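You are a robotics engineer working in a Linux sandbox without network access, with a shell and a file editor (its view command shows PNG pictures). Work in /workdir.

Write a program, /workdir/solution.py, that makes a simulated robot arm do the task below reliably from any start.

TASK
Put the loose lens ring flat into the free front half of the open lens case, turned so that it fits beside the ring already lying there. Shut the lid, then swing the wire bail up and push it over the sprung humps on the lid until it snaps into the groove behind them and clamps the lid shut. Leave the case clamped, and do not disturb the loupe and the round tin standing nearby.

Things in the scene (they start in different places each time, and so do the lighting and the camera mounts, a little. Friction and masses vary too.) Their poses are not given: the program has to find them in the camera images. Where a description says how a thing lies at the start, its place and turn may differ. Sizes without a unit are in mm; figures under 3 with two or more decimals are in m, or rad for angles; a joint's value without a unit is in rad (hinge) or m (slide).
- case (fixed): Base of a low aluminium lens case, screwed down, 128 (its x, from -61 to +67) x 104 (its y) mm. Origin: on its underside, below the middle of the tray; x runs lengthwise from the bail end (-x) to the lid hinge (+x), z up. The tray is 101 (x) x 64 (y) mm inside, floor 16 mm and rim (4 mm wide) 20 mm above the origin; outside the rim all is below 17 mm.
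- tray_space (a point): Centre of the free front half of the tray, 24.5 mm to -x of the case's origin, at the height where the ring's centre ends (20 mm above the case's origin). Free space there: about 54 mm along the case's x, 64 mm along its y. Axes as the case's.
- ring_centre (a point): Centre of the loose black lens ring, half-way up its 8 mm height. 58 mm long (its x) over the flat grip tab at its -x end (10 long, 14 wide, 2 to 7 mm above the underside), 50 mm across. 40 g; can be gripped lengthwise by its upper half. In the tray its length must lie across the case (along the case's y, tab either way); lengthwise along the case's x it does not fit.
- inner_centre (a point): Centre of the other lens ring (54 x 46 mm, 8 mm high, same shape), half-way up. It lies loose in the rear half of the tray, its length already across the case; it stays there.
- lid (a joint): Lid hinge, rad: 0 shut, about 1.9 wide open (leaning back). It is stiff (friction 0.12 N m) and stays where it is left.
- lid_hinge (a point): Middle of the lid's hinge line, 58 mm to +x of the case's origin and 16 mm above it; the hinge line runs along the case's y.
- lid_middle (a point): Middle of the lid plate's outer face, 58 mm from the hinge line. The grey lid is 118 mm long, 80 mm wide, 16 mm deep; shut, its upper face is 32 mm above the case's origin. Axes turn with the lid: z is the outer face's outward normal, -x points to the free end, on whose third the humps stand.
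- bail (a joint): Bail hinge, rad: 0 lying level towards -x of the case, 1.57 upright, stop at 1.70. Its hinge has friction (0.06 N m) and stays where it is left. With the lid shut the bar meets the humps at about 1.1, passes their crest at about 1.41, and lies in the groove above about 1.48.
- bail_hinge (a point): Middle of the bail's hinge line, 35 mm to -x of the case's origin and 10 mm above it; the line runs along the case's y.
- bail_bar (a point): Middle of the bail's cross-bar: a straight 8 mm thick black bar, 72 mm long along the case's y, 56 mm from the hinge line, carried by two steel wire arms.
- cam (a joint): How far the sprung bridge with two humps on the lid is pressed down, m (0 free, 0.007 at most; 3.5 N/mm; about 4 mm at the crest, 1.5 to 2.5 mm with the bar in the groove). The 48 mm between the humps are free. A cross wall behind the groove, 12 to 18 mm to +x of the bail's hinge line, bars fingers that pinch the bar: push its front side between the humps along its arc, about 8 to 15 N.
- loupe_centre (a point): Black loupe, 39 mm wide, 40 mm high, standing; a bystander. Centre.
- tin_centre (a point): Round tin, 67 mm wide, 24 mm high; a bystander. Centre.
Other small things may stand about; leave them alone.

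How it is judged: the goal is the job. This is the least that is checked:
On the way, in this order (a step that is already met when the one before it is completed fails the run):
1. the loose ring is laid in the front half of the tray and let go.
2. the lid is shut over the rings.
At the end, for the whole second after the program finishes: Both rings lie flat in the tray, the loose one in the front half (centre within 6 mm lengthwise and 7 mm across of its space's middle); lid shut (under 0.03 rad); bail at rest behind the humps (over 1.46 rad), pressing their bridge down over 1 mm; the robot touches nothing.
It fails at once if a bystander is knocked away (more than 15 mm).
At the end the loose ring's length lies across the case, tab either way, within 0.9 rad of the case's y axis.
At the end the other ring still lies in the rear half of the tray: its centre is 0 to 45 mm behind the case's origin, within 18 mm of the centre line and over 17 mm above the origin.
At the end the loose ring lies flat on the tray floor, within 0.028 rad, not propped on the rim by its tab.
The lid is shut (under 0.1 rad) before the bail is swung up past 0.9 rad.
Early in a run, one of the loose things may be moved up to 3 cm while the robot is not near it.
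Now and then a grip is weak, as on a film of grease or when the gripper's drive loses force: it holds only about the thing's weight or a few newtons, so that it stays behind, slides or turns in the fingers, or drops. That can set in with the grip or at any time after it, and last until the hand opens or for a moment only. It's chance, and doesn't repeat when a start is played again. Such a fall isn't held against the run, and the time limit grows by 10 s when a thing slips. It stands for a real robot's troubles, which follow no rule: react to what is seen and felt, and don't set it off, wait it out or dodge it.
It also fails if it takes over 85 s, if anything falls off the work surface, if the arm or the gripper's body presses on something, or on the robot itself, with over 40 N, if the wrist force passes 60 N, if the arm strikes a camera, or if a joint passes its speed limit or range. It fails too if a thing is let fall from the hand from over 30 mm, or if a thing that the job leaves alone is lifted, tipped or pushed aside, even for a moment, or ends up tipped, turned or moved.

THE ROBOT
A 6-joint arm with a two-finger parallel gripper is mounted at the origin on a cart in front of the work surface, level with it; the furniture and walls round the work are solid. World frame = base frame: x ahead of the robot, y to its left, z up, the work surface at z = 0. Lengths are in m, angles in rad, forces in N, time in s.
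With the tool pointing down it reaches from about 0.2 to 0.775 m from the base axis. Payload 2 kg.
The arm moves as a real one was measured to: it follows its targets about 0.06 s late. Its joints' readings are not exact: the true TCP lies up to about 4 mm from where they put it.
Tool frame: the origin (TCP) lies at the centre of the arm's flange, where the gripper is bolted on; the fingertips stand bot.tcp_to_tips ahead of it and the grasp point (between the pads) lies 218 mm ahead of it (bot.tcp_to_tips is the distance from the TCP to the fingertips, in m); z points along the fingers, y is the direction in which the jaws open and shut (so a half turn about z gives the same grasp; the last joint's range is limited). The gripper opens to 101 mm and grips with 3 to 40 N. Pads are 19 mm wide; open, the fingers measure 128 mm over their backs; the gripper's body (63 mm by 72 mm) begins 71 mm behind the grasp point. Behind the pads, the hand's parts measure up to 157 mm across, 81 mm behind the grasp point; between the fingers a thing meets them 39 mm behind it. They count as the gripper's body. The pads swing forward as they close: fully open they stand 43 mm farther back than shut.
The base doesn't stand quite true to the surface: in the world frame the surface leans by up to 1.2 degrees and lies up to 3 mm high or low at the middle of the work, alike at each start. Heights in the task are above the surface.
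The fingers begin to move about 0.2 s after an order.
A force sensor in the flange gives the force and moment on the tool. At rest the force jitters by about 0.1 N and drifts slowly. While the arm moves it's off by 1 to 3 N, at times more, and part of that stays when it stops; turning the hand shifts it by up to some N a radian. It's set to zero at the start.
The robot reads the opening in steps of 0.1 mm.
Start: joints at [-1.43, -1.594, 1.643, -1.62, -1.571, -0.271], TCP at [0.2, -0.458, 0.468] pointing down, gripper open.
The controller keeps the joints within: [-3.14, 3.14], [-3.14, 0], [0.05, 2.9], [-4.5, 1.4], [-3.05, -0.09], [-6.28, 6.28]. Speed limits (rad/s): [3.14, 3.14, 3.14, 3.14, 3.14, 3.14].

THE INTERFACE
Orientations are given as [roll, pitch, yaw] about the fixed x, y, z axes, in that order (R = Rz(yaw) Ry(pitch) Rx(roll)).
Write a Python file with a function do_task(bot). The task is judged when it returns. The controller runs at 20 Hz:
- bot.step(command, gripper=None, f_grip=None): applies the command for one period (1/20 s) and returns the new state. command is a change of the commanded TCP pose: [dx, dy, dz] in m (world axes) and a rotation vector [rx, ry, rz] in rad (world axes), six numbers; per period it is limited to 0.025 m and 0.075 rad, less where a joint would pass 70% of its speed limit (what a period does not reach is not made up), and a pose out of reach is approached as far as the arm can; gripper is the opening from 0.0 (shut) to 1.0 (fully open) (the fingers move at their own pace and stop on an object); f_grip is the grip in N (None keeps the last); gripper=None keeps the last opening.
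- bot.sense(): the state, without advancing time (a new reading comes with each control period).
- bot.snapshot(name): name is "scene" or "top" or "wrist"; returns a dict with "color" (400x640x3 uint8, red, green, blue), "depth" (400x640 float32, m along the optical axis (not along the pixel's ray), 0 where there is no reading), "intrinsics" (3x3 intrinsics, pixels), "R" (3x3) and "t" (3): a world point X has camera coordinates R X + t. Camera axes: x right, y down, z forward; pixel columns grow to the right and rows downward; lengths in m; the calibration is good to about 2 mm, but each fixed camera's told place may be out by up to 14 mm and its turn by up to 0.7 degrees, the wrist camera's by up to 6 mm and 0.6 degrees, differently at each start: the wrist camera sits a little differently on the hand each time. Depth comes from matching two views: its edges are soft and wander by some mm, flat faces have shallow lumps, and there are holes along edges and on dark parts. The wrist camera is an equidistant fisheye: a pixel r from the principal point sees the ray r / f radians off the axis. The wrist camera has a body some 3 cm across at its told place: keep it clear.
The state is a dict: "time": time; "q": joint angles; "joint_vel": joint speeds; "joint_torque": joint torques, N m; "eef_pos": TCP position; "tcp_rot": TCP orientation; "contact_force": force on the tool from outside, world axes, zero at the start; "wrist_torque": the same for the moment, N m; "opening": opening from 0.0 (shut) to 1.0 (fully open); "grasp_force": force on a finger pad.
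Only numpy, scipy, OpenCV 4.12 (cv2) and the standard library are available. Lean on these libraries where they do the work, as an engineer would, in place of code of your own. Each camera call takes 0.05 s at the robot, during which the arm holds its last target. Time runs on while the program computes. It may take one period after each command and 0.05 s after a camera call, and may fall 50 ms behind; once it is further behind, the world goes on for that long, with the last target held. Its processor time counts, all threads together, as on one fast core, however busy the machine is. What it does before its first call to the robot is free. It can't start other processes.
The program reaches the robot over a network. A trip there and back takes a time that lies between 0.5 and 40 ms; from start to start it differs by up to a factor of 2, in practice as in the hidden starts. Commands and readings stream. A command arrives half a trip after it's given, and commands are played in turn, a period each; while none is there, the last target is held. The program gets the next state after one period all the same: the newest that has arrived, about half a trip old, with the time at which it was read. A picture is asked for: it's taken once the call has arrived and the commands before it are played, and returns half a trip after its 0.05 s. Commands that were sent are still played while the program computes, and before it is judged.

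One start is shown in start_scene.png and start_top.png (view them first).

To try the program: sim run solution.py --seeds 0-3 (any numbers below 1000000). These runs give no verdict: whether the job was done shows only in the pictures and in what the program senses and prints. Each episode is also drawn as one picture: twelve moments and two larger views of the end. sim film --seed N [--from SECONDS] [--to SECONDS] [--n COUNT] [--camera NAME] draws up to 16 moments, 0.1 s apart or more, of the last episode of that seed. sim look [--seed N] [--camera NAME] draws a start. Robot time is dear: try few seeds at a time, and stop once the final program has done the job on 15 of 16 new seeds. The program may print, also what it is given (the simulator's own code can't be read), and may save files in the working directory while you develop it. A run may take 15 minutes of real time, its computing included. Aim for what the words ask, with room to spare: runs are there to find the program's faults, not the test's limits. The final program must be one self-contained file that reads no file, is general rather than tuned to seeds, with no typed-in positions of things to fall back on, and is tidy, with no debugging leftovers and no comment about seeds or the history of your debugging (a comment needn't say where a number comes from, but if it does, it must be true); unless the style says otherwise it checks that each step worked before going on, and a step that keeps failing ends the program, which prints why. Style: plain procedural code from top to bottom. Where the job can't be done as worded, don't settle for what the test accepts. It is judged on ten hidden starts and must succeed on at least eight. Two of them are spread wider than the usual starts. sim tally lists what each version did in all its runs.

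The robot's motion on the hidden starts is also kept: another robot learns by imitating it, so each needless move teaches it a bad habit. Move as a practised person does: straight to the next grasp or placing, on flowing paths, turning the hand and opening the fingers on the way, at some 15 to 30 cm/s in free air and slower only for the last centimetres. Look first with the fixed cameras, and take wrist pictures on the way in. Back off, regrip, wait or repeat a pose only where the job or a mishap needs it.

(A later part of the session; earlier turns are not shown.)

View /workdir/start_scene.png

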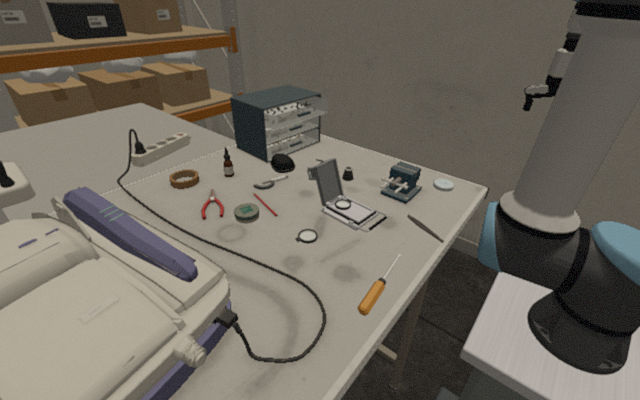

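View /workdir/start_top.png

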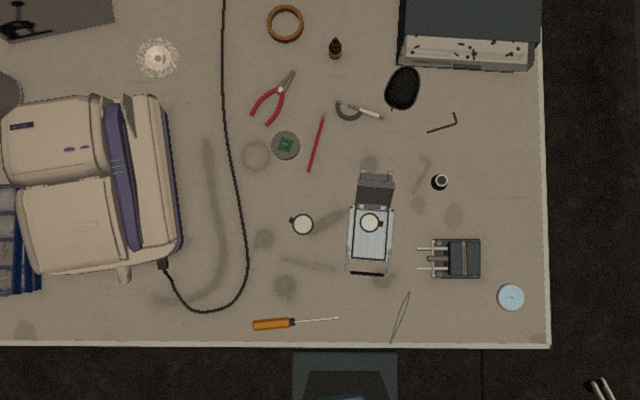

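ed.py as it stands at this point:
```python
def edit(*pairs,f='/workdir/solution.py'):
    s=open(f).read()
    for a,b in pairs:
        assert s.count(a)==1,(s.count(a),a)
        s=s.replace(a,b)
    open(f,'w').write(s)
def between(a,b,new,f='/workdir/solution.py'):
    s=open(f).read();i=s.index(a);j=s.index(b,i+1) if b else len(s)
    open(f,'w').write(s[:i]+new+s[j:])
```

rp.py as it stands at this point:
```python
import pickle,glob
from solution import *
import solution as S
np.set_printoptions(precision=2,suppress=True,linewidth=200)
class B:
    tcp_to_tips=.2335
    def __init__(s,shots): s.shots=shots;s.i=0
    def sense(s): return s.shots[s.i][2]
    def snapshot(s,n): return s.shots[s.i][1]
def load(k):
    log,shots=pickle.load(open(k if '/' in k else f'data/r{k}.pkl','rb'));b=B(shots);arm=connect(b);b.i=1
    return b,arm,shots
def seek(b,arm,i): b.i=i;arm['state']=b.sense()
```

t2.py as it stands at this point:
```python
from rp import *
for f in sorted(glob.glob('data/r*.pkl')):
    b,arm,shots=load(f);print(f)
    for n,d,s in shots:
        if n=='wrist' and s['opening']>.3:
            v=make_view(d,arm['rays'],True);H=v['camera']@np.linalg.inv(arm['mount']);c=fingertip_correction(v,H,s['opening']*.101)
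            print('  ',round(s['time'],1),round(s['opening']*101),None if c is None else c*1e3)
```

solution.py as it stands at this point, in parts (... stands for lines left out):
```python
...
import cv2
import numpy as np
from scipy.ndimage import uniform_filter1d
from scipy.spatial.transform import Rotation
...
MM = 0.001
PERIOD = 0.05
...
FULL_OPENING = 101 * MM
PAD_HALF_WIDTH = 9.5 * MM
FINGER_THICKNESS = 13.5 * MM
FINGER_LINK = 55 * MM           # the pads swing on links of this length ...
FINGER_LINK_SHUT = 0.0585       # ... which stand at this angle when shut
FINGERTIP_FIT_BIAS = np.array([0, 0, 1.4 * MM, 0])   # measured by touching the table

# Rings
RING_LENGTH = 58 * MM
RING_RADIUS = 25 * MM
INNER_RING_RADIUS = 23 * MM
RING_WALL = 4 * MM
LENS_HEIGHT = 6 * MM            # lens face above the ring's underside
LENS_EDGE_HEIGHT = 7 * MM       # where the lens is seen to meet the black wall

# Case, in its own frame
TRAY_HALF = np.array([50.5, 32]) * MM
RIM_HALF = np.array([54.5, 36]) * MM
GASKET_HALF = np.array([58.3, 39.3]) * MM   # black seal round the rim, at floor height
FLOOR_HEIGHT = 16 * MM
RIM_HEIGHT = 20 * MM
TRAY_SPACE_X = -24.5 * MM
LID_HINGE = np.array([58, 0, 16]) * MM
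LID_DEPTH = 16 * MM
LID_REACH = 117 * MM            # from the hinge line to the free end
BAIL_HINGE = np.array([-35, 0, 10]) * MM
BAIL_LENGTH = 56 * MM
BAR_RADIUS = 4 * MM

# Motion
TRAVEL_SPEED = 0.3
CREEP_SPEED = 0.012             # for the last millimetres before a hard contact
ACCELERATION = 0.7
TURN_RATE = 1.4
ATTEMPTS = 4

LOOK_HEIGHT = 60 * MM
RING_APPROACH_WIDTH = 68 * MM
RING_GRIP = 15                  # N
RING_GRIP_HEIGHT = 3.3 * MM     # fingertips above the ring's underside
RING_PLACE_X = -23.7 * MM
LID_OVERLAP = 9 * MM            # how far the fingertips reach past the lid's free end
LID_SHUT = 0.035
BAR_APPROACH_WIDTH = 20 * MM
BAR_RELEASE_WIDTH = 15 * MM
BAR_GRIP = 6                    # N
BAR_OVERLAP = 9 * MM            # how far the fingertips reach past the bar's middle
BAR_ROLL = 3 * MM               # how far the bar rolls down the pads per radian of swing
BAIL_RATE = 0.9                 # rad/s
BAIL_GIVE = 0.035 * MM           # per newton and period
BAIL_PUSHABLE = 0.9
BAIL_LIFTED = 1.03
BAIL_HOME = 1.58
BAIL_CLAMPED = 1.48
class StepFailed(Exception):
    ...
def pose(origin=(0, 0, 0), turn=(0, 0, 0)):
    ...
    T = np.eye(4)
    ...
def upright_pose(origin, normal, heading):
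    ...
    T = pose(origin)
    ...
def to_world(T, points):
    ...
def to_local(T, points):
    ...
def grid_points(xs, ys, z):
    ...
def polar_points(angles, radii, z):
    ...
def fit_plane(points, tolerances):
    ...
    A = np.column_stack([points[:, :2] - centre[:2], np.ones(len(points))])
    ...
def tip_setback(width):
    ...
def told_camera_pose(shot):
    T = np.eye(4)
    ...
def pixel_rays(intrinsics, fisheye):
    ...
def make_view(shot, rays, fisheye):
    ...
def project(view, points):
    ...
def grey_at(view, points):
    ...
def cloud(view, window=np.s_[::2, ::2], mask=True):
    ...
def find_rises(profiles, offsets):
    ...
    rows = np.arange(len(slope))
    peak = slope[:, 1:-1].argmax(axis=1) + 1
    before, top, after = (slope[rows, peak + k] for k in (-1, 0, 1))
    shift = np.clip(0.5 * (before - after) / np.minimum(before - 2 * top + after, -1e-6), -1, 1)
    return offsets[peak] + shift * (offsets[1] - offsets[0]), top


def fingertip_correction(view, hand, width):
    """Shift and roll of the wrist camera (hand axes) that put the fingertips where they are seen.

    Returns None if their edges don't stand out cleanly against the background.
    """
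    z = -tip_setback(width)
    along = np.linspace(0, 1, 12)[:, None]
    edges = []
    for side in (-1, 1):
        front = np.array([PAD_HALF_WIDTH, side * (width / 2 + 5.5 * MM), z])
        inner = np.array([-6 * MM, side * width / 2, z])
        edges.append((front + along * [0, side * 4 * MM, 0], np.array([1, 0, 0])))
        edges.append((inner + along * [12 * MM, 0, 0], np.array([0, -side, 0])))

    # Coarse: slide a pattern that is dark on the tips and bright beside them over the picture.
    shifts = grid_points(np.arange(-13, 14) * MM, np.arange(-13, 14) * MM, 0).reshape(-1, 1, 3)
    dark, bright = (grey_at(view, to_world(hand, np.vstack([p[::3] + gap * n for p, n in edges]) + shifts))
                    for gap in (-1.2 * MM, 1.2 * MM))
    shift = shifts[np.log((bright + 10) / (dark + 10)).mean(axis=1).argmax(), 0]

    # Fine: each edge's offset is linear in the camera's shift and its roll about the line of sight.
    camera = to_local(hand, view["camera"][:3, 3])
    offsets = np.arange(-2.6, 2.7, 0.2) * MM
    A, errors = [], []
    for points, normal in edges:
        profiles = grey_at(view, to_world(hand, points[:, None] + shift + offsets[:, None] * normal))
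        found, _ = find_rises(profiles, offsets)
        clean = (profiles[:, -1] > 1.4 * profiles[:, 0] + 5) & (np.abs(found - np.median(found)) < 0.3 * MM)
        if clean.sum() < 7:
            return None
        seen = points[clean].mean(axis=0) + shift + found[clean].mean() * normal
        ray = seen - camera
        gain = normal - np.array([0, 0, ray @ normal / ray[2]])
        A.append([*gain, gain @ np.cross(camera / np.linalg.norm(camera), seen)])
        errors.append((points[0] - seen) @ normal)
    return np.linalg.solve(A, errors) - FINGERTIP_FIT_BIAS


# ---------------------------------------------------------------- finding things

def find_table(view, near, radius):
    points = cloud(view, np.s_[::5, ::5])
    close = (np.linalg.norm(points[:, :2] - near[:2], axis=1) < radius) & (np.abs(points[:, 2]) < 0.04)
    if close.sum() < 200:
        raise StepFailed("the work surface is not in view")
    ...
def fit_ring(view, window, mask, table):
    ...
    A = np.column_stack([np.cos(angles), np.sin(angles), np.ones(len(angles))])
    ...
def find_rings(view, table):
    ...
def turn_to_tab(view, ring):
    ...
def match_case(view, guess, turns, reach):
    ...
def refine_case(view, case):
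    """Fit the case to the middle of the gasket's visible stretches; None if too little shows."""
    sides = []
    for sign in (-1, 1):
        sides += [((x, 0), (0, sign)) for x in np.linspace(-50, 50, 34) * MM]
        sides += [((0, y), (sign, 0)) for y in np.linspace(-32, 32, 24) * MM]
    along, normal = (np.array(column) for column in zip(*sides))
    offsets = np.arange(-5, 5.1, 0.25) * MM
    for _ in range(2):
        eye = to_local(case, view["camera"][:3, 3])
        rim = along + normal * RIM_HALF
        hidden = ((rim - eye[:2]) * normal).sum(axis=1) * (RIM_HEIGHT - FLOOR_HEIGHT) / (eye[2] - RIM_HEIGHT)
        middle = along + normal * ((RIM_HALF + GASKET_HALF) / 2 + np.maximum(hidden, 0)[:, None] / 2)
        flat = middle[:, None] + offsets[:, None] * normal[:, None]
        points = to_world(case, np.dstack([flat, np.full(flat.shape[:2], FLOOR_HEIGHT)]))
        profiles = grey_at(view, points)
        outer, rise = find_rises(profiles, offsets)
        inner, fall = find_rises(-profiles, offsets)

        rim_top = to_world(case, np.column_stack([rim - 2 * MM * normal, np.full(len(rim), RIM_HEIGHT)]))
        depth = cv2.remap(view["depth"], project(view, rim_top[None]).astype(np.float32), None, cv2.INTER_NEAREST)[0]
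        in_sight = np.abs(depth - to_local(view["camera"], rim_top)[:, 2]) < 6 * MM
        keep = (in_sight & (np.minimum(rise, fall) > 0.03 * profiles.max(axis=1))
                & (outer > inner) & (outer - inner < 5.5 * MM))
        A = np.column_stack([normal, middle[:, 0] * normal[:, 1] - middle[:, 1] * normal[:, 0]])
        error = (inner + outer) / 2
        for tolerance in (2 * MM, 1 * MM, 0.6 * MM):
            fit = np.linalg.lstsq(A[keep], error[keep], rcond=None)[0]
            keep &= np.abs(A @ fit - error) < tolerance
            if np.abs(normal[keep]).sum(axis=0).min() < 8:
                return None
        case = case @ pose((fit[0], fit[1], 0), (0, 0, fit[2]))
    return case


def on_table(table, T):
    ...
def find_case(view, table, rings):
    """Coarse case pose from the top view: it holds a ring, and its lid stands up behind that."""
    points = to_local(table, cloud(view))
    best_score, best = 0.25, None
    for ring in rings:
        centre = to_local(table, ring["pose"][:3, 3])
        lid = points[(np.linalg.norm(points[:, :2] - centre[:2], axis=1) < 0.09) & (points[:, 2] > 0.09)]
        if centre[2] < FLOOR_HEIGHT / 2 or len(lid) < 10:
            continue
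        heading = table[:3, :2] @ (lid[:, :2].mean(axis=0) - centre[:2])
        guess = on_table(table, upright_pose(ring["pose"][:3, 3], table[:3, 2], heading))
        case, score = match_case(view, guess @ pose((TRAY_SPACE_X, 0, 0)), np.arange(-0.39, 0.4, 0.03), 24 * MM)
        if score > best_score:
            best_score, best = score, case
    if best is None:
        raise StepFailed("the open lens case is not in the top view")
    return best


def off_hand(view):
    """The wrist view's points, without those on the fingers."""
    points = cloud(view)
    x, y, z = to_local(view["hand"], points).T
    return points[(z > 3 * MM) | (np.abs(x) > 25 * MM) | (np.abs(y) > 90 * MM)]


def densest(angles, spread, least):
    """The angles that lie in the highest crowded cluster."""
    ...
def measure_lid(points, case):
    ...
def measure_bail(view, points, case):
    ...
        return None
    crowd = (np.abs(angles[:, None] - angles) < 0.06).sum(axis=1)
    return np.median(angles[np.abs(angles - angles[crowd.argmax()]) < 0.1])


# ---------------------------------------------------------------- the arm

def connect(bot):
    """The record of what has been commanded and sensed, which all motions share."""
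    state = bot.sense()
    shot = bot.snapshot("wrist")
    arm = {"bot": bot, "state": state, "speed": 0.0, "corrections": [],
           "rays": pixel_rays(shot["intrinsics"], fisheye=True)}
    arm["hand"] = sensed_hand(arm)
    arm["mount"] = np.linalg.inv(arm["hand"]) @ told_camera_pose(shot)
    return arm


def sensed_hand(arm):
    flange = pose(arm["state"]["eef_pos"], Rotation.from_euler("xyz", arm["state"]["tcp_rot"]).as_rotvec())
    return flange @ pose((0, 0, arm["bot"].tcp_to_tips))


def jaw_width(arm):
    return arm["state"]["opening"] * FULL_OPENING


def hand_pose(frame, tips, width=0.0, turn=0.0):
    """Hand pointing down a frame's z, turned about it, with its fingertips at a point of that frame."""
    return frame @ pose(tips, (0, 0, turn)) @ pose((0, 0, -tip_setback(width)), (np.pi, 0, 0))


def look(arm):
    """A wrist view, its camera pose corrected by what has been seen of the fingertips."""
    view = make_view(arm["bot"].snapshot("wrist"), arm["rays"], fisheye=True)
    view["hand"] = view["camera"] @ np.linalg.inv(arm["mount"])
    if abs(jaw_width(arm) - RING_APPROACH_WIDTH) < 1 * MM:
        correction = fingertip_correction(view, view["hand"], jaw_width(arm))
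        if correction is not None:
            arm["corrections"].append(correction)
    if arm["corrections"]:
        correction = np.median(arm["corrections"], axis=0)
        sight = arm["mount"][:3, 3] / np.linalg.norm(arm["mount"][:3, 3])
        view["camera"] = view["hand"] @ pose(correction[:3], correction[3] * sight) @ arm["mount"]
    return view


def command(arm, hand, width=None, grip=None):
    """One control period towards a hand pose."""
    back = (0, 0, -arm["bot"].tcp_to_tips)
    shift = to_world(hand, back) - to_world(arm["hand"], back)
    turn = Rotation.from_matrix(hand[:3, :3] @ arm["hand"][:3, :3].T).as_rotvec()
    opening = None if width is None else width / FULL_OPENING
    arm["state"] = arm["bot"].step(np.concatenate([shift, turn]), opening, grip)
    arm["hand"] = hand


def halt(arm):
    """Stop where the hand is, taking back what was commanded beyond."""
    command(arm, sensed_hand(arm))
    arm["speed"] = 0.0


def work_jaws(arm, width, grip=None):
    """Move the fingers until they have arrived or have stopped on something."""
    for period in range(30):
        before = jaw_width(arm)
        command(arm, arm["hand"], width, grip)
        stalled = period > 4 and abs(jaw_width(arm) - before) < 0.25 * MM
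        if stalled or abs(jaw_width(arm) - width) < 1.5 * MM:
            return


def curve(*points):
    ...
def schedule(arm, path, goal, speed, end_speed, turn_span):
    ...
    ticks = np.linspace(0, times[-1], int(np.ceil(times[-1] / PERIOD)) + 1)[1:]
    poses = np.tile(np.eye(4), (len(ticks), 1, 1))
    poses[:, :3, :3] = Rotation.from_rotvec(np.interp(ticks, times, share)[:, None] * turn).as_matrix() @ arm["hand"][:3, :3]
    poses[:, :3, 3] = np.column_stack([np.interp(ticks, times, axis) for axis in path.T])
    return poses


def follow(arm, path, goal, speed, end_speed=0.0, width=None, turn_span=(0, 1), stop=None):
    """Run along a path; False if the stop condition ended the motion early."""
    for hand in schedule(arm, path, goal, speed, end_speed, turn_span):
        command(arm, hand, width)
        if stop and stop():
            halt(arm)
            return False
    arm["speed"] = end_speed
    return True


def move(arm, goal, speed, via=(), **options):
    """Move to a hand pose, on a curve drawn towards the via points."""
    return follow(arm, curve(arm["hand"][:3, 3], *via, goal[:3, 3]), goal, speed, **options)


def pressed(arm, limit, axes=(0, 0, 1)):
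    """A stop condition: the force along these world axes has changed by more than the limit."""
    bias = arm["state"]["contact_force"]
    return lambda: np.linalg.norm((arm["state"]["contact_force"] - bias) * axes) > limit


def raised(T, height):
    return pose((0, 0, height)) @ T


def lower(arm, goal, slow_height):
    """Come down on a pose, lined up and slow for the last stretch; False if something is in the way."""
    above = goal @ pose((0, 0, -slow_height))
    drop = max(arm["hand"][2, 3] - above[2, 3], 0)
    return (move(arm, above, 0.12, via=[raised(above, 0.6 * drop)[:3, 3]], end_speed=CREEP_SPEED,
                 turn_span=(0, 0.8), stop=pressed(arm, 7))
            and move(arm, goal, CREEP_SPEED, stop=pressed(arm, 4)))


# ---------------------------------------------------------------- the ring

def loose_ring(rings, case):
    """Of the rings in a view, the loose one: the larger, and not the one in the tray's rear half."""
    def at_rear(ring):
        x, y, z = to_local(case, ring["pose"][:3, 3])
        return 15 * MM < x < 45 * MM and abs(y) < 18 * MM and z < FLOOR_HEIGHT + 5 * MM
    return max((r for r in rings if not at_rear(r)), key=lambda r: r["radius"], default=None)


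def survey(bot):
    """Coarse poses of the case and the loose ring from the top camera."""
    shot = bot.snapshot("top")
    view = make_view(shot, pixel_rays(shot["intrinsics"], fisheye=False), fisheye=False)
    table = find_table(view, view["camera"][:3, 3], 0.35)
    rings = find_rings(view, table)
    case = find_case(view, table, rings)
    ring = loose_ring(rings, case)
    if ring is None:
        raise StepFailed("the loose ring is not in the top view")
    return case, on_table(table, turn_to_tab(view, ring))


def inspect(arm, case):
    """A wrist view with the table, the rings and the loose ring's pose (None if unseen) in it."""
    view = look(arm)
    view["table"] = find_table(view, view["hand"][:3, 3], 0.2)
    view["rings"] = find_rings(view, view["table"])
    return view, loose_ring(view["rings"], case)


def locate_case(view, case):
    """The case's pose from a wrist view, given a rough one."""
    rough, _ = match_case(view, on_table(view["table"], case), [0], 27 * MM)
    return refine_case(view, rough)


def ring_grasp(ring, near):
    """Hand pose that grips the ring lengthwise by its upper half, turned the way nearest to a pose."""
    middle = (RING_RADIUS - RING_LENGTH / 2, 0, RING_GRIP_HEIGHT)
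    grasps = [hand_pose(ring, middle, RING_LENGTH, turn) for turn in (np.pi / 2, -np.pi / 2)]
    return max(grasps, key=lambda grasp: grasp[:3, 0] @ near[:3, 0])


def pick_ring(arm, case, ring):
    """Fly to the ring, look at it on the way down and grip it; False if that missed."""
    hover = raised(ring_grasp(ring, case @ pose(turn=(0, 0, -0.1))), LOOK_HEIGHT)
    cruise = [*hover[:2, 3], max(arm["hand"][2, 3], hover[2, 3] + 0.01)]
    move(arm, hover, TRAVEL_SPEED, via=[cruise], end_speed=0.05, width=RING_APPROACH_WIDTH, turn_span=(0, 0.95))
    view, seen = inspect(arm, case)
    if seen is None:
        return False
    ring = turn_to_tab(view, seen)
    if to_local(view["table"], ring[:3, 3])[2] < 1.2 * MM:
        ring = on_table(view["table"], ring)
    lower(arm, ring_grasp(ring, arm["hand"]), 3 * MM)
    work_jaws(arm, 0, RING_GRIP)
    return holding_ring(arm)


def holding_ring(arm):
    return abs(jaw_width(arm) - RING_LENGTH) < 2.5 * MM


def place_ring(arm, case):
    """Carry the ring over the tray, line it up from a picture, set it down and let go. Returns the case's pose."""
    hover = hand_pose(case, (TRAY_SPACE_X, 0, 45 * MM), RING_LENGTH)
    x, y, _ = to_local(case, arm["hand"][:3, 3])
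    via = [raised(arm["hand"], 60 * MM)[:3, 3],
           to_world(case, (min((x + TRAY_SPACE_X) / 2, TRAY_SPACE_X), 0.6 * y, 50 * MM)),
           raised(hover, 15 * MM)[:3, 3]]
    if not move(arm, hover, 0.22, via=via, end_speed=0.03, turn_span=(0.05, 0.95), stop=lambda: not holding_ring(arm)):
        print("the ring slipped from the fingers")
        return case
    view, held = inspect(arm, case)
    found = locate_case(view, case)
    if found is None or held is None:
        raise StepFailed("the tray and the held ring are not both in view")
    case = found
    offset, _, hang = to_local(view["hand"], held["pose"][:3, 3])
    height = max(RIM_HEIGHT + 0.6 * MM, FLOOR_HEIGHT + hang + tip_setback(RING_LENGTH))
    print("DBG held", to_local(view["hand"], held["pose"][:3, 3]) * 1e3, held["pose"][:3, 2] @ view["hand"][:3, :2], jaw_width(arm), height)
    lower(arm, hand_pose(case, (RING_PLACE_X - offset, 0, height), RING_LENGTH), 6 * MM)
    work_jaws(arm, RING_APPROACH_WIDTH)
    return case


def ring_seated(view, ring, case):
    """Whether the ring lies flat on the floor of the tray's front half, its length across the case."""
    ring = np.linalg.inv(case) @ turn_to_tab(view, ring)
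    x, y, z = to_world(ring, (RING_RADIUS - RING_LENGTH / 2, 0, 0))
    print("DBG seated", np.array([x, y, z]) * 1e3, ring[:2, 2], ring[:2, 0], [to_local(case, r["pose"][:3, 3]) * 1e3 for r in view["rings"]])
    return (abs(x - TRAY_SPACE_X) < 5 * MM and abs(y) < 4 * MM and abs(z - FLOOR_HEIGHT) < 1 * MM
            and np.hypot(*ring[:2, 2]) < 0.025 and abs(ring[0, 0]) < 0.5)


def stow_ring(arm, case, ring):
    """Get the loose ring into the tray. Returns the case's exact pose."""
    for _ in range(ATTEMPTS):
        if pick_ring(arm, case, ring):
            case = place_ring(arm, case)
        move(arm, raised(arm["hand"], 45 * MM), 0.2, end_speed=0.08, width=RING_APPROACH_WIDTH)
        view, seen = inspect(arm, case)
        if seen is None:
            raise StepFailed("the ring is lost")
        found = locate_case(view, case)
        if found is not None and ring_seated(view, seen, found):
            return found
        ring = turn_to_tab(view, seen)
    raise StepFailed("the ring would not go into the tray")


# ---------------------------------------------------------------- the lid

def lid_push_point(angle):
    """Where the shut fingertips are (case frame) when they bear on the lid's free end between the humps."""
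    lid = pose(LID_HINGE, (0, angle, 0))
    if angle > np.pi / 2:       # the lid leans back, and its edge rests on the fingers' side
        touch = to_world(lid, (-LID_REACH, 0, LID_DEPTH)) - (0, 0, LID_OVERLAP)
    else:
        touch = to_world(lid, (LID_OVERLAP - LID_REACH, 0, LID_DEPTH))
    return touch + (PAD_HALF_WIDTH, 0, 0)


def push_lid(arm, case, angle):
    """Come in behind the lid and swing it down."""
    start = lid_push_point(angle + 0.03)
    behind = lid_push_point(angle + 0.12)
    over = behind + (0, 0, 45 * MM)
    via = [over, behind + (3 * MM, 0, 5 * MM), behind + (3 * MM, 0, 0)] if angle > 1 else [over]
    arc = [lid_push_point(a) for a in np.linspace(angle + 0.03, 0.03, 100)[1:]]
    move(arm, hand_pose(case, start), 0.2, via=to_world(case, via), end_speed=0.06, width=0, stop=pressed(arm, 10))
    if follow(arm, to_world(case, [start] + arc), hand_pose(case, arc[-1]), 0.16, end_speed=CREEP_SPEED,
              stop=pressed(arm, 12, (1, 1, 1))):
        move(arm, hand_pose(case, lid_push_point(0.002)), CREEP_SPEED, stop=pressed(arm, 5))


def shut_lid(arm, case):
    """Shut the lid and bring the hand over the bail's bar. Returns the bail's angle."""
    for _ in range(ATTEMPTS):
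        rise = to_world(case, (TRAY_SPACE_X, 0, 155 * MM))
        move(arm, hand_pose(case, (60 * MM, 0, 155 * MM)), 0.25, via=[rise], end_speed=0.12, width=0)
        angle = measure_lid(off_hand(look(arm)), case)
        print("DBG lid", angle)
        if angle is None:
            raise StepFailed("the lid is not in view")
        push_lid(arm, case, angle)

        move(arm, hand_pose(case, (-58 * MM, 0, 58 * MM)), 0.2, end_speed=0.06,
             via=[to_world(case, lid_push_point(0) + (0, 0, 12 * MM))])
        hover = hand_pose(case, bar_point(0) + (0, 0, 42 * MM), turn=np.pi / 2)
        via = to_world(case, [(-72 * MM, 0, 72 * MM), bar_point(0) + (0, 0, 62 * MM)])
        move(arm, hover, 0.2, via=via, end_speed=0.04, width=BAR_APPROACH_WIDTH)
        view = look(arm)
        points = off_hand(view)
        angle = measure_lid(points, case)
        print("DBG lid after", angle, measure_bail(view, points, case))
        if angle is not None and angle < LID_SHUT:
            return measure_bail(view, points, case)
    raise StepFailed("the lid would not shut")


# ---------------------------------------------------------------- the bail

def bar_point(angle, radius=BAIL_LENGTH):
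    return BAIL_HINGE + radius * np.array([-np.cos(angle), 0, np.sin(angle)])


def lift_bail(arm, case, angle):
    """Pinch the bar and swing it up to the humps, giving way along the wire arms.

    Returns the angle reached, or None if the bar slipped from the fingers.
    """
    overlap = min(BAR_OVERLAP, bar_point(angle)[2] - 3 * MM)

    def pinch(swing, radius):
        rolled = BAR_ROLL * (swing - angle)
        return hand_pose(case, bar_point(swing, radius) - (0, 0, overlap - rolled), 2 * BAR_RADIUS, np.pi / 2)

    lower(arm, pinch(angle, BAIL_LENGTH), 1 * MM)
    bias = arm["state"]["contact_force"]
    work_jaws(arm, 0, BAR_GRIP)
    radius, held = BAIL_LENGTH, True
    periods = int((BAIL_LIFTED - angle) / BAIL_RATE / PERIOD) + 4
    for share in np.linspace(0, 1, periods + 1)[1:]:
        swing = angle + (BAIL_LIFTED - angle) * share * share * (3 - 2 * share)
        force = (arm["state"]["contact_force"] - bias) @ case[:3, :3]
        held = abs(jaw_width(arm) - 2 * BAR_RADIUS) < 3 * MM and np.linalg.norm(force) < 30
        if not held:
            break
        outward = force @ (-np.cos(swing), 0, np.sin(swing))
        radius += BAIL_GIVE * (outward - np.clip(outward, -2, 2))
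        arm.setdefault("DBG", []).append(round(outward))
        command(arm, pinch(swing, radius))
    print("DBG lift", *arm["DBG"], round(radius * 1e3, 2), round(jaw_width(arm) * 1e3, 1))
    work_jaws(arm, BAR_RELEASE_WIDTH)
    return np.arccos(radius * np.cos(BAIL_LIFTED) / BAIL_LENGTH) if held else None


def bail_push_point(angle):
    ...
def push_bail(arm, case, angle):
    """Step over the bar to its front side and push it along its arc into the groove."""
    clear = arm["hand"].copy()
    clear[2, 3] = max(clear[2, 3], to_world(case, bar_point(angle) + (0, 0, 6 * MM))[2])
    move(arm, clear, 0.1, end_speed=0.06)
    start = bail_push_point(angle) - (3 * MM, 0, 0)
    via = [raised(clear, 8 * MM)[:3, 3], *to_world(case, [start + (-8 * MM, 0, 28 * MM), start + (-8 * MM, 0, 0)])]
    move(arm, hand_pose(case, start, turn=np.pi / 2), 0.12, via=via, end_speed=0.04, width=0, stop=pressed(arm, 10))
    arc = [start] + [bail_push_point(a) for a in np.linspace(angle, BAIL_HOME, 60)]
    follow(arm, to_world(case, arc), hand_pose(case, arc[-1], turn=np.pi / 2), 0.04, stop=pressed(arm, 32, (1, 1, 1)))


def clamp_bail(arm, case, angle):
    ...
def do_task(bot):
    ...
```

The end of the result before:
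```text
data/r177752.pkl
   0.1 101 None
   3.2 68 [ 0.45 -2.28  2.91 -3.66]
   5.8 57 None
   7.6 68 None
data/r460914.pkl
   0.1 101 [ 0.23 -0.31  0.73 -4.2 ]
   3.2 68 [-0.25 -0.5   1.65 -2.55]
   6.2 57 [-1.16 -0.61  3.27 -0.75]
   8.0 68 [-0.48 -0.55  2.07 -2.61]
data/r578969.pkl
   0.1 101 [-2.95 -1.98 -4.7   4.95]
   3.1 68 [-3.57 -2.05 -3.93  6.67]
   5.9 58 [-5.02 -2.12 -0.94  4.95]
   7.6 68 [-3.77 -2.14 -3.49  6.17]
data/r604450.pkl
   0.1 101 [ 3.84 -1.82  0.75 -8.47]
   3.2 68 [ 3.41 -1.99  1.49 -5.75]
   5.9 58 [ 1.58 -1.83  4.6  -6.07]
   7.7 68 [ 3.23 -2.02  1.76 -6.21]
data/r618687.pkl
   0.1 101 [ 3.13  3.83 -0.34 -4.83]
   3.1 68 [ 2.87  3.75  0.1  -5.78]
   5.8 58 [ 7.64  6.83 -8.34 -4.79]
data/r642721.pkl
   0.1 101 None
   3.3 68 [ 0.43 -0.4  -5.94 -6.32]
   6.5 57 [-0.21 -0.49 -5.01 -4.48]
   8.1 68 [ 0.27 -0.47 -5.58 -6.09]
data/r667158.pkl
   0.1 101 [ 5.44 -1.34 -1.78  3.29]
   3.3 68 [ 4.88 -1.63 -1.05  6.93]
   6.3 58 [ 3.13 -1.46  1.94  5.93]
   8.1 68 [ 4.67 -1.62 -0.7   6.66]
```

```bash
cd /workdir; python3 - <<'E'
from ed import *
between("def fingertip_correction","# ---------------------------------------------------------------- finding things",'''def fingertip_edges(view, hand, width, side):
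    """One fingertip's front and inner edge: (true point, seen point, outward normal) in hand axes."""
    z = -tip_setback(width)
    along = np.linspace(0, 1, 12)[:, None]
    front = np.array([PAD_HALF_WIDTH, side * (width / 2 + 5.5 * MM), z]) + along * [0, side * 4 * MM, 0]
    inner = np.array([-6 * MM, side * width / 2, z]) + along * [12 * MM, 0, 0]
    edges = [(front, np.array([1, 0, 0])), (inner, np.array([0, -side, 0]))]

    # Slide a pattern that is dark on the tip and bright beside it over the picture, then refine.
    shifts = grid_points(np.arange(-13, 14) * MM, np.arange(-13, 14) * MM, 0).reshape(-1, 1, 3)
    dark, bright = (grey_at(view, to_world(hand, np.vstack([p[::3] + gap * n for p, n in edges]) + shifts))
                    for gap in (-1.2 * MM, 1.2 * MM))
    shift = shifts[np.log((bright + 10) / (dark + 10)).mean(axis=1).argmax(), 0]
    offsets = np.arange(-2.6, 2.7, 0.2) * MM
    found = []
    for points, normal in edges:
        profiles = grey_at(view, to_world(hand, points[:, None] + shift + offsets[:, None] * normal))
        edge, _ = find_rises(profiles, offsets)
        clean = (profiles[:, -1] > 1.3 * profiles[:, 0] + 5) & (np.abs(edge - np.median(edge)) < 0.35 * MM)
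        if clean.sum() >= 7:
            point = points[clean].mean(axis=0)
            found.append((point, point + shift + edge[clean].mean() * normal, normal))
    return found


def fingertip_correction(view, hand, width):
    """Shift (hand axes) and roll about the line of sight that put the wrist camera where it really sits.

    Returns None if the fingertips don't stand out cleanly against the background.
    """
    edges = fingertip_edges(view, hand, width, -1) + fingertip_edges(view, hand, width, 1)
    if len(edges) < 4:
        return None
    camera = to_local(hand, view["camera"][:3, 3])
    A, errors = [], []
    for point, seen, normal in edges:
        ray = seen - camera
        gain = normal - np.array([0, 0, ray @ normal / ray[2]])
        A.append([*gain, gain @ np.cross(camera / np.linalg.norm(camera), seen)])
        errors.append((point - seen) @ normal)
    return np.linalg.solve(A, errors) - FINGERTIP_FIT_BIAS


''')
edit(('''        middle = along + normal * ((RIM_HALF + GASKET_HALF) / 2 + np.maximum(hidden, 0)[:, None] / 2)
''','''        band = (np.abs(normal) @ (GASKET_HALF - RIM_HALF)) - np.maximum(hidden, 0)
        middle = along + normal * (GASKET_HALF - band[:, None] / 2)
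'''),
('''        error = (inner + outer) / 2
        for tolerance in (2 * MM,''','''        error = np.where(rear, inner + band / 2, (inner + outer) / 2)
        for tolerance in (3 * MM, 2 * MM,'''),
('''        keep = (in_sight & (np.minimum(rise, fall) > 0.03 * profiles.max(axis=1))
                & (outer > inner) & (outer - inner < 5.5 * MM))
''','''        least = 0.025 * profiles.max(axis=1)
        keep = in_sight & (fall > least) & (rear | ((rise > least) & (outer > inner) & (outer - inner < 5.5 * MM)))
'''),
('''        inner, fall = find_rises(-profiles, offsets)
''','''        inner, fall = find_rises(-np.minimum.accumulate(profiles, axis=1), offsets)
'''),
('''    offsets = np.arange(-5, 5.1, 0.25) * MM
''','''    rear = normal[:, 0] > 0     # there the lid covers the gasket's outer edge, so the inner one is used
    offsets = np.arange(-5, 5.1, 0.25) * MM
'''),
('''def off_hand(view):
    """The wrist view's points, without those on the fingers."""
    points = cloud(view)
''','''def off_hand(view, mask=True):
    """The wrist view's points, without those on the fingers."""
    points = cloud(view, mask=mask)
'''),
("np.arange(-0.39, 0.4, 0.03), 24 * MM","np.arange(-0.3, 0.31, 0.02), 15 * MM"),
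)
between("def connect","def sensed_hand",'''def connect(bot):
    """The record of what has been commanded and sensed, which all motions share."""
    state = bot.sense()
    shot = bot.snapshot("wrist")
    arm = {"bot": bot, "state": state, "speed": 0.0, "corrections": [],
           "rays": pixel_rays(shot["intrinsics"], fisheye=True)}
    arm["hand"] = sensed_hand(arm)
    arm["mount"] = np.linalg.inv(arm["hand"]) @ told_camera_pose(shot)
    wrist_view(arm, shot)
    return arm


''')
between("def look(arm)","def command",'''def wrist_view(arm, shot):
    """The view of a wrist picture, its camera pose corrected by what has been seen of the fingertips."""
    view = make_view(shot, arm["rays"], fisheye=True)
    view["hand"] = view["camera"] @ np.linalg.inv(arm["mount"])
    corrections = arm["corrections"]
    if len(corrections) < 2 and jaw_width(arm) > RING_APPROACH_WIDTH - 1 * MM:
        new = fingertip_correction(view, view["hand"], jaw_width(arm))
        if new is not None and all(np.linalg.norm((new - old)[:3]) < 2.5 * MM for old in corrections):
            corrections.append(new)
    if corrections:
        shift, roll = corrections[-1][:3], corrections[-1][3]
        sight = arm["mount"][:3, 3] / np.linalg.norm(arm["mount"][:3, 3])
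        view["camera"] = view["hand"] @ pose(shift, roll * sight) @ arm["mount"]
    return view


def look(arm):
    return wrist_view(arm, arm["bot"].snapshot("wrist"))


''')
between("def halt","def work_jaws","")
between("def follow","# ---------------------------------------------------------------- the lid",'''def follow(arm, path, goal, speed, end_speed=0.0, width=None, turn_span=(0, 1),
           max_force=np.inf, axes=(0, 0, 1), holding=None):
    """Run along a path. Returns False if it was cut short.

    That happens when the force along the given world axes changes by more than max_force,
    or when the fingers no longer hold a thing of the width given as `holding`.
    """
    bias = arm["state"]["contact_force"]
    poses = schedule(arm, path, goal, speed, end_speed, turn_span)
    arm["speed"] = 0.0
    for hand in poses:
        command(arm, hand, width)
        if np.linalg.norm((arm["state"]["contact_force"] - bias) * axes) > max_force:
            command(arm, sensed_hand(arm))
            return False
        if holding and not holds(arm, holding):
            return False
    arm["speed"] = end_speed
    return True


def move(arm, goal, speed, via=(), **options):
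    """Move to a hand pose, on a curve drawn towards the via points."""
    return follow(arm, curve(arm["hand"][:3, 3], *via, goal[:3, 3]), goal, speed, **options)


def holds(arm, width):
    return abs(jaw_width(arm) - width) < 3 * MM


def raised(T, height):
    return pose((0, 0, height)) @ T


def lower(arm, goal, speed=0.13, end_speed=0.0):
    """Come down on a pose, lined up with it for the last stretch; False if something is in the way."""
    drop = max(arm["hand"][2, 3] - goal[2, 3], 0)
    via = [to_world(goal, (0, 0, -share * drop)) for share in (0.7, 0.4)]
    return move(arm, goal, speed, via=via, end_speed=end_speed, turn_span=(0, 0.7), max_force=7)


# ---------------------------------------------------------------- the ring

def ring_of_size(rings, radius):
    """The ring of this outer radius among those seen, or None."""
    fitting = [ring for ring in rings if abs(ring["radius"] - radius) < 1 * MM]
    return min(fitting, key=lambda ring: abs(ring["radius"] - radius), default=None)


def survey(bot):
    """Rough poses of the case and the loose ring from the top camera."""
    rays = None
    for _ in range(ATTEMPTS):
        shot = bot.snapshot("top")
        rays = pixel_rays(shot["intrinsics"], fisheye=False) if rays is None else rays
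        view = make_view(shot, rays, fisheye=False)
        table = find_table(view, view["camera"][:3, 3], 0.35)
        rings = find_rings(view, table)
        case, ring = find_case(view, table, rings), ring_of_size(rings, RING_RADIUS)
        if case is not None and ring is not None:
            return case, on_table(table, turn_to_tab(view, ring))
    raise StepFailed("the top camera does not show both the open case and the loose ring")


def inspect(arm):
    """A wrist view with the table and the rings found in it, and the loose ring's pose (None if unseen)."""
    view = look(arm)
    view["table"] = find_table(view, view["hand"][:3, 3], 0.2)
    view["rings"] = find_rings(view, view["table"])
    ring = ring_of_size(view["rings"], RING_RADIUS)
    if ring is None:
        return view, None
    ring = turn_to_tab(view, ring)
    lies_flat = to_local(view["table"], ring[:3, 3])[2] < 0.8 * MM
    return view, on_table(view["table"], ring) if lies_flat else ring


def locate_case(view, case):
    """The case's rough and exact pose from a wrist view; the exact one is None if too little shows."""
    rough, _ = match_case(view, on_table(view["table"], case), (-0.03, 0, 0.03), 36 * MM)
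    return rough, refine_case(view, rough)


def ring_grasp(ring, near, turn=np.pi / 2):
    """Hand pose and width that grip the ring's upper half (lengthwise by default), headed like a pose."""
    width = RING_LENGTH if turn == np.pi / 2 else 2 * RING_RADIUS
    middle = (RING_RADIUS - width / 2, 0, RING_GRIP_HEIGHT)
    grasps = [hand_pose(ring, middle, width, angle) for angle in (turn, turn - np.pi)]
    return max(grasps, key=lambda grasp: grasp[:3, 0] @ near[:3, 0]), width


def plan_grasp(view, ring, case):
    """A grasp that leaves room for the hand: lengthwise if possible, else across the ring."""
    step = cv2.morphologyEx(view["depth"], cv2.MORPH_GRADIENT, np.ones((3, 3), np.uint8))[::2, ::2]
    lid = grid_points(np.arange(16, 135, 4) * MM, np.arange(-40, 41, 4) * MM, LID_HINGE[0])[..., ::-1]
    obstacles = np.vstack([off_hand(view, step < 7 * MM), to_world(case, lid.reshape(-1, 3))])
    obstacles = obstacles[np.linalg.norm(obstacles[:, :2] - ring[:2, 3], axis=1) < 0.12]
    for turn in (np.pi / 2, 0, 0.35, -0.35, 0.7, -0.7):
        grasp, width = ring_grasp(ring, view["hand"], turn)
        x, y, z = to_local(grasp, obstacles).T
        x, beside, height = np.abs(x), np.abs(y) - width / 2, -z - tip_setback(width)
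        under_tips = (x < PAD_HALF_WIDTH + 1 * MM) & (beside > 2.5 * MM) & (beside < 16 * MM) & (height < 40 * MM)
        at_links = (x < 16 * MM) & (beside < 38 * MM) & (height > 40 * MM) & (height < 110 * MM)
        lift = np.sort(np.concatenate([height[under_tips], np.zeros(6)]))[-6]
        if lift < 2.5 * MM and at_links.sum() < 6 and ring[2, 2] > 0.8:
            return grasp @ pose((0, 0, -lift)), width
    raise StepFailed("the ring lies where the fingers cannot get at it")


def pick_ring(arm, case, grasp):
    """Fly to a rough grasp, look at the ring on the way down and grip it.

    Returns the view, the ring's pose before the grip and the gripped width (None if it was missed).
    """
    hover = raised(grasp, LOOK_HEIGHT)
    cruise = [*hover[:2, 3], max(arm["hand"][2, 3], hover[2, 3] + 10 * MM)]
    move(arm, hover, TRAVEL_SPEED, via=[cruise], end_speed=0.05, width=RING_APPROACH_WIDTH, turn_span=(0, 0.95))
    view, ring = inspect(arm)
    if ring is None or not arm["corrections"]:
        return view, ring, None
    grasp, width = plan_grasp(view, ring, case)
    if not lower(arm, grasp):
        return view, ring, None
    work_jaws(arm, 0, RING_GRIP)
    return view, ring, width if holds(arm, width) else None


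def carry_ring(arm, case):
    """Carry the ring to above the tray; False if it slipped out on the way."""
    hover = hand_pose(case, (TRAY_SPACE_X - 4 * MM, 0, CARRY_HEIGHT), RING_LENGTH)
    x, y, _ = to_local(case, arm["hand"][:3, 3])
    via = [[*arm["hand"][:2, 3], hover[2, 3] + 25 * MM],
           to_world(case, (min((x + TRAY_SPACE_X) / 2, TRAY_SPACE_X), 0.6 * y, CARRY_HEIGHT + 5 * MM)),
           raised(hover, 15 * MM)[:3, 3]]
    return move(arm, hover, 0.22, via=via, end_speed=0.03, turn_span=(0.05, 0.95), holding=RING_LENGTH)


def place_ring(arm, case):
    """Line the held ring up with the tray from a picture, set it down and let go. Returns the case's pose.

    A ring that has turned far in the fingers stays there.
    """
    for _ in range(ATTEMPTS):
        view, ring = inspect(arm)
        rough, case = locate_case(view, case)
        if case is not None:
            break
        case = rough
        move(arm, hand_pose(case, (TRAY_SPACE_X - 8 * MM, 0, CARRY_HEIGHT), RING_LENGTH), 0.1)
    else:
        raise StepFailed("the tray cannot be made out in the wrist view")
    if ring is None or not holds(arm, RING_LENGTH):
        return case
    offset, _, hang = to_local(view["hand"], ring[:3, 3])
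    slant = np.linalg.norm(ring[:3, 2] @ view["hand"][:3, :2])
    print("DBG held", to_local(view["hand"], ring[:3, 3]) * 1e3, slant, jaw_width(arm), to_local(case, view["hand"][:3, 3]) * 1e3)
    if slant > 0.3 or abs(offset) > 9 * MM or hang > 5 * MM:
        return case

    middle = RING_PLACE_X
    inner = ring_of_size(view["rings"], INNER_RING_RADIUS)
    if inner is not None:
        middle = min(middle, (to_local(case, inner["pose"][:3, 3])[0] - INNER_RING_RADIUS - TRAY_HALF[0]) / 2)
    on_floor = FLOOR_HEIGHT + hang + tip_setback(RING_LENGTH) + slant * RING_RADIUS
    goal = hand_pose(case, (max(middle, -25 * MM) - offset, 0, max(on_floor, RIM_HEIGHT + 0.6 * MM)), RING_LENGTH)
    if lower(arm, raised(goal, 5 * MM), 0.1, CREEP_SPEED):
        move(arm, goal, CREEP_SPEED, max_force=4)
    work_jaws(arm, RING_APPROACH_WIDTH)
    return case


def set_aside(arm, spot):
    """Lay a badly held ring back on the table, to be gripped anew."""
    print("the ring is badly held: laying it down for a new grip")
    goal = hand_pose(upright_pose(spot[:3, 3], spot[:3, 2], arm["hand"][:3, 0]), (0, 0, 6 * MM), jaw_width(arm))
    via = [raised(arm["hand"], 50 * MM)[:3, 3], raised(goal, 70 * MM)[:3, 3]]
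    move(arm, raised(goal, 30 * MM), 0.2, via=via, end_speed=0.04, turn_span=(0.2, 0.9))
    move(arm, goal, 0.04, max_force=8)
    work_jaws(arm, RING_APPROACH_WIDTH)


def look_for_ring(arm):
    """Rise from where the ring was let go or lost and find it, from farther off if need be."""
    for back, rise in ((0, 50 * MM), (50 * MM, 50 * MM), (50 * MM, 60 * MM)):
        goal = raised(arm["hand"] @ pose((-back, 0, 0)), rise)
        move(arm, goal, 0.2, via=[raised(arm["hand"], rise / 2)[:3, 3]], end_speed=0.08, width=RING_APPROACH_WIDTH)
        view, ring = inspect(arm)
        if ring is not None:
            return view, ring
    raise StepFailed("the loose ring is nowhere to be seen")


def ring_seated(ring, case):
    """Whether the ring lies flat on the floor of the tray's front half, its length across the case."""
    ring = np.linalg.inv(case) @ ring
    x, y, z = to_world(ring, (RING_RADIUS - RING_LENGTH / 2, 0, 0))
    print("DBG seated", np.array([x, y, z]) * 1e3, ring[:2, 2], ring[:2, 0])
    return (abs(x - TRAY_SPACE_X) < 4 * MM and abs(y) < 4 * MM and abs(z - FLOOR_HEIGHT) < 0.7 * MM
            and np.hypot(*ring[:2, 2]) < 0.022 and abs(ring[0, 0]) < 0.5)


def stow_ring(arm, case, ring):
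    """Get the loose ring into the tray, picking it up again after a mishap. Returns the case's exact pose."""
    grasp, _ = ring_grasp(ring, case @ pose(turn=(0, 0, -0.1)))
    spot = None
    for _ in range(RING_ATTEMPTS):
        view, ring, width = pick_ring(arm, case, grasp)
        case = on_table(view["table"], case)
        if spot is None:
            spot = ring
        if width == RING_LENGTH and carry_ring(arm, case):
            case = place_ring(arm, case)
        if width and holds(arm, width):
            set_aside(arm, spot)

        view, ring = look_for_ring(arm)
        if np.linalg.norm(ring[:3, 3] - case[:3, 3]) < 70 * MM:
            _, exact = locate_case(view, case)
            case = case if exact is None else exact
            if ring_seated(ring, case):
                return case
        print("the ring is not in its place: picking it up again")
        grasp, _ = plan_grasp(view, ring, case)
    raise StepFailed("the ring would not go into the tray")


''')
edit(('''    if best is None:
        raise StepFailed("the open lens case is not in the top view")
''',''),
('"""Coarse case pose from the top view: it holds a ring, and its lid stands up behind that."""','"""Rough case pose from the top view, or None: it holds a ring, and its lid stands up behind that."""'),
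("RING_WALL = 4 * MM","RING_WALL = 4.45 * MM           # the black wall's width as it appears in pictures"),
("ATTEMPTS = 4\n","ATTEMPTS = 4\nRING_ATTEMPTS = 6\n"),("CREEP_SPEED = 0.012","CREEP_SPEED = 0.014"),
("RING_APPROACH_WIDTH = 68","CARRY_HEIGHT = 45 * MM\nRING_APPROACH_WIDTH = 68"),
("width=0, stop=pressed(arm, 10))\n    if follow","width=0, max_force=10)\n    if follow"),
("              stop=pressed(arm, 12, (1, 1, 1))):","              max_force=12, axes=(1, 1, 1)):"),
("stop=pressed(arm, 5))","max_force=5)"),
("width=0, stop=pressed(arm, 10))","width=0, max_force=10)"),
("stop=pressed(arm, 32, (1, 1, 1)))","max_force=32, axes=(1, 1, 1))"),
("lower(arm, pinch(angle, BAIL_LENGTH), 1 * MM)","lower(arm, pinch(angle, BAIL_LENGTH))"),
("abs(jaw_width(arm) - 2 * BAR_RADIUS) < 3 * MM and","holds(arm, 2 * BAR_RADIUS) and"),
("np.clip(outward, -2, 2)","np.clip(outward, -1.5, 1.5)"),("BAR_ROLL = 3 * MM  ","BAR_ROLL = 2.5 * MM"),
("bar_point(0) + (0, 0, 42 * MM)","bar_point(0) + (0, 0, 50 * MM)"),("bar_point(0) + (0, 0, 62 * MM)","bar_point(0) + (0, 0, 66 * MM)"),
('''    rays = None
    for _ in range(ATTEMPTS):
        shot = bot.snapshot("top")
        rays = pixel_rays(shot["intrinsics"], fisheye=False) if rays is None else rays
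        view = make_view(shot, rays, fisheye=False)
''','''    for _ in range(ATTEMPTS):
        shot = bot.snapshot("top")
        view = make_view(shot, pixel_rays(shot["intrinsics"], fisheye=False), fisheye=False)
'''))
E
python3 t2.py | grep -E "data| 101 |3\.[0-9] 68"
cat > t4.py <<'E'
from rp import *
import sys,time
yaw=lambda T:round(float(np.arctan2(T[1,0],T[0,0])),4)
for f in sorted(glob.glob('data/r*.pkl')):
    b,arm,shots=load(f);case,ring=survey(b);print(f,case[:3,3]*1e3,yaw(case))
    for i in (2,3,4):
        if i>=len(shots):break
        seek(b,arm,i);t=time.process_time();v,r=inspect(arm)
        if i==2:
            g,w=plan_grasp(v,r,case);print('  ',np.array([x['radius'] for x in v['rings']])*1e3,w,to_local(r,g[:3,3])*1e3,round(time.process_time()-t,3))
        else:
            c,e=locate_case(v,case);print('  ',np.array([x['radius'] for x in v['rings']])*1e3,None if e is None else (e[:3,3]*1e3,yaw(e),[to_local(e,x['pose'][:3,3])*1e3 for x in v['rings']]),round(time.process_time()-t,3))
E
OMP_NUM_THREADS=1 OPENBLAS_NUM_THREADS=1 python3 t4.py
```

```text
data/r177752.pkl
   0.1 101 [ 0.58 -2.01  2.66 -4.17]
   3.2 68 [ 0.08 -2.2   3.49 -2.84]
data/r460914.pkl
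   0.1 101 [ 0.14 -0.38  0.87 -4.21]
   3.2 68 [-0.25 -0.5   1.65 -2.43]
data/r578969.pkl
   0.1 101 [-2.82 -1.88 -4.92  4.92]
   3.1 68 [-3.55 -2.04 -3.96  6.67]
data/r604450.pkl
   0.1 101 [ 3.86 -1.84  0.78 -8.03]
   3.2 68 [ 3.41 -1.99  1.5  -5.65]
data/r618687.pkl
   0.1 101 [ 3.13  3.83 -0.34 -4.9 ]
   3.1 68 [ 2.87  3.75  0.1  -5.59]
data/r642721.pkl
   0.1 101 [ 0.7  -0.28 -6.55 -7.07]
   3.3 68 [ 0.42 -0.4  -5.94 -6.27]
data/r667158.pkl
   0.1 101 [ 5.44 -1.34 -1.78  3.29]
   3.3 68 [ 4.9  -1.62 -1.08  6.97]
data/r177752.pkl [540.4   44.3    1.44] -0.0753
   [25.03] 0.058 [-4.   -0.   -7.03] 0.043
   [23.01 24.86] (array([544.47,  47.63,   1.61]), -0.0683, [array([27.99,  4.86, 15.87]), array([-28.19,  -6.98,  43.41])]) 0.04
   [23.02 24.96] (array([544.47,  47.64,   1.64]), -0.0685, [array([28.06,  4.88, 15.88]), array([-24.74,  -4.18,  15.83])]) 0.039
data/r460914.pkl [ 567.25 -113.81    6.29] 0.0568
   [24.98] 0.058 [-4.   -0.   -7.03] 0.05
   [22.93 24.84] (array([ 567.66, -104.09,    3.88]), 0.0537, [array([27.18,  3.64, 15.85]), array([-25.03, -12.29,  45.31])]) 0.051
   [22.98 24.92] (array([ 567.7 , -103.99,    3.84]), 0.054, [array([27.19,  3.67, 15.85]), array([-24.34,  -4.2 ,  15.88])]) 0.046
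data/r578969.pkl [591.01 -64.31  -1.74] -0.1376
   [25.09] 0.058 [-4.    0.   -7.03] 0.046
   [23.06 24.99] (array([593.39, -66.27,   1.95]), -0.1194, [array([27.09,  3.42, 15.94]), array([-27.41,  -0.78,  39.94])]) 0.045
   [23.09 25.04] (array([593.27, -66.26,   1.86]), -0.12, [array([27.15,  3.37, 15.96]), array([-24.37,  -4.22,  15.96])]) 0.056
data/r604450.pkl [531.02 -26.37   8.03] -0.2952
   [22.72 25.02] 0.058 [-4.   -0.   -7.03] 0.055
   [22.98 24.86] (array([527.24, -29.31,   2.88]), -0.2849, [array([27.91,  6.62, 15.9 ]), array([-21.61,  10.02,  48.82])]) 0.045
   [23.   24.92] (array([527.31, -29.27,   2.95]), -0.2866, [array([27.74,  6.55, 15.89]), array([-23.92,   4.35,  15.92])]) 0.049
data/r618687.pkl [540.7  -78.24  -8.07] 0.2664
   [22.92 24.99] 0.058 [-4.   -0.   -7.03] 0.056
   [22.96 24.92] None 0.056
data/r642721.pkl [540.81 -88.05  -8.17] -0.2533
   [24.94] 0.058 [-4.    0.   -7.03] 0.049
   [22.97 24.84] (array([552.31, -97.  ,   4.22]), -0.2444, [array([27.67,  3.37, 15.83]), array([-36.86,   3.42,  30.81])]) 0.052
   [22.97 24.89] (array([552.14, -97.12,   4.28]), -0.2444, [array([27.77,  3.29, 15.93]), array([-24.61,  -4.14,  15.87])]) 0.066
data/r667158.pkl [590.26 -66.13  14.39] -0.235
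   [25.02] 0.058 [-4.    0.   -7.03] 0.048
   [23.01 24.88] (array([582.09, -72.6 ,   2.87]), -0.2326, [array([28.02,  5.53, 15.91]), array([-18.06,  13.47,  55.05])]) 0.047
   [23.04 25.01] (array([582.06, -72.34,   2.87]), -0.2354, [array([27.75,  5.48, 15.98]), array([-24.25,   3.97,  15.94])]) 0.041
```

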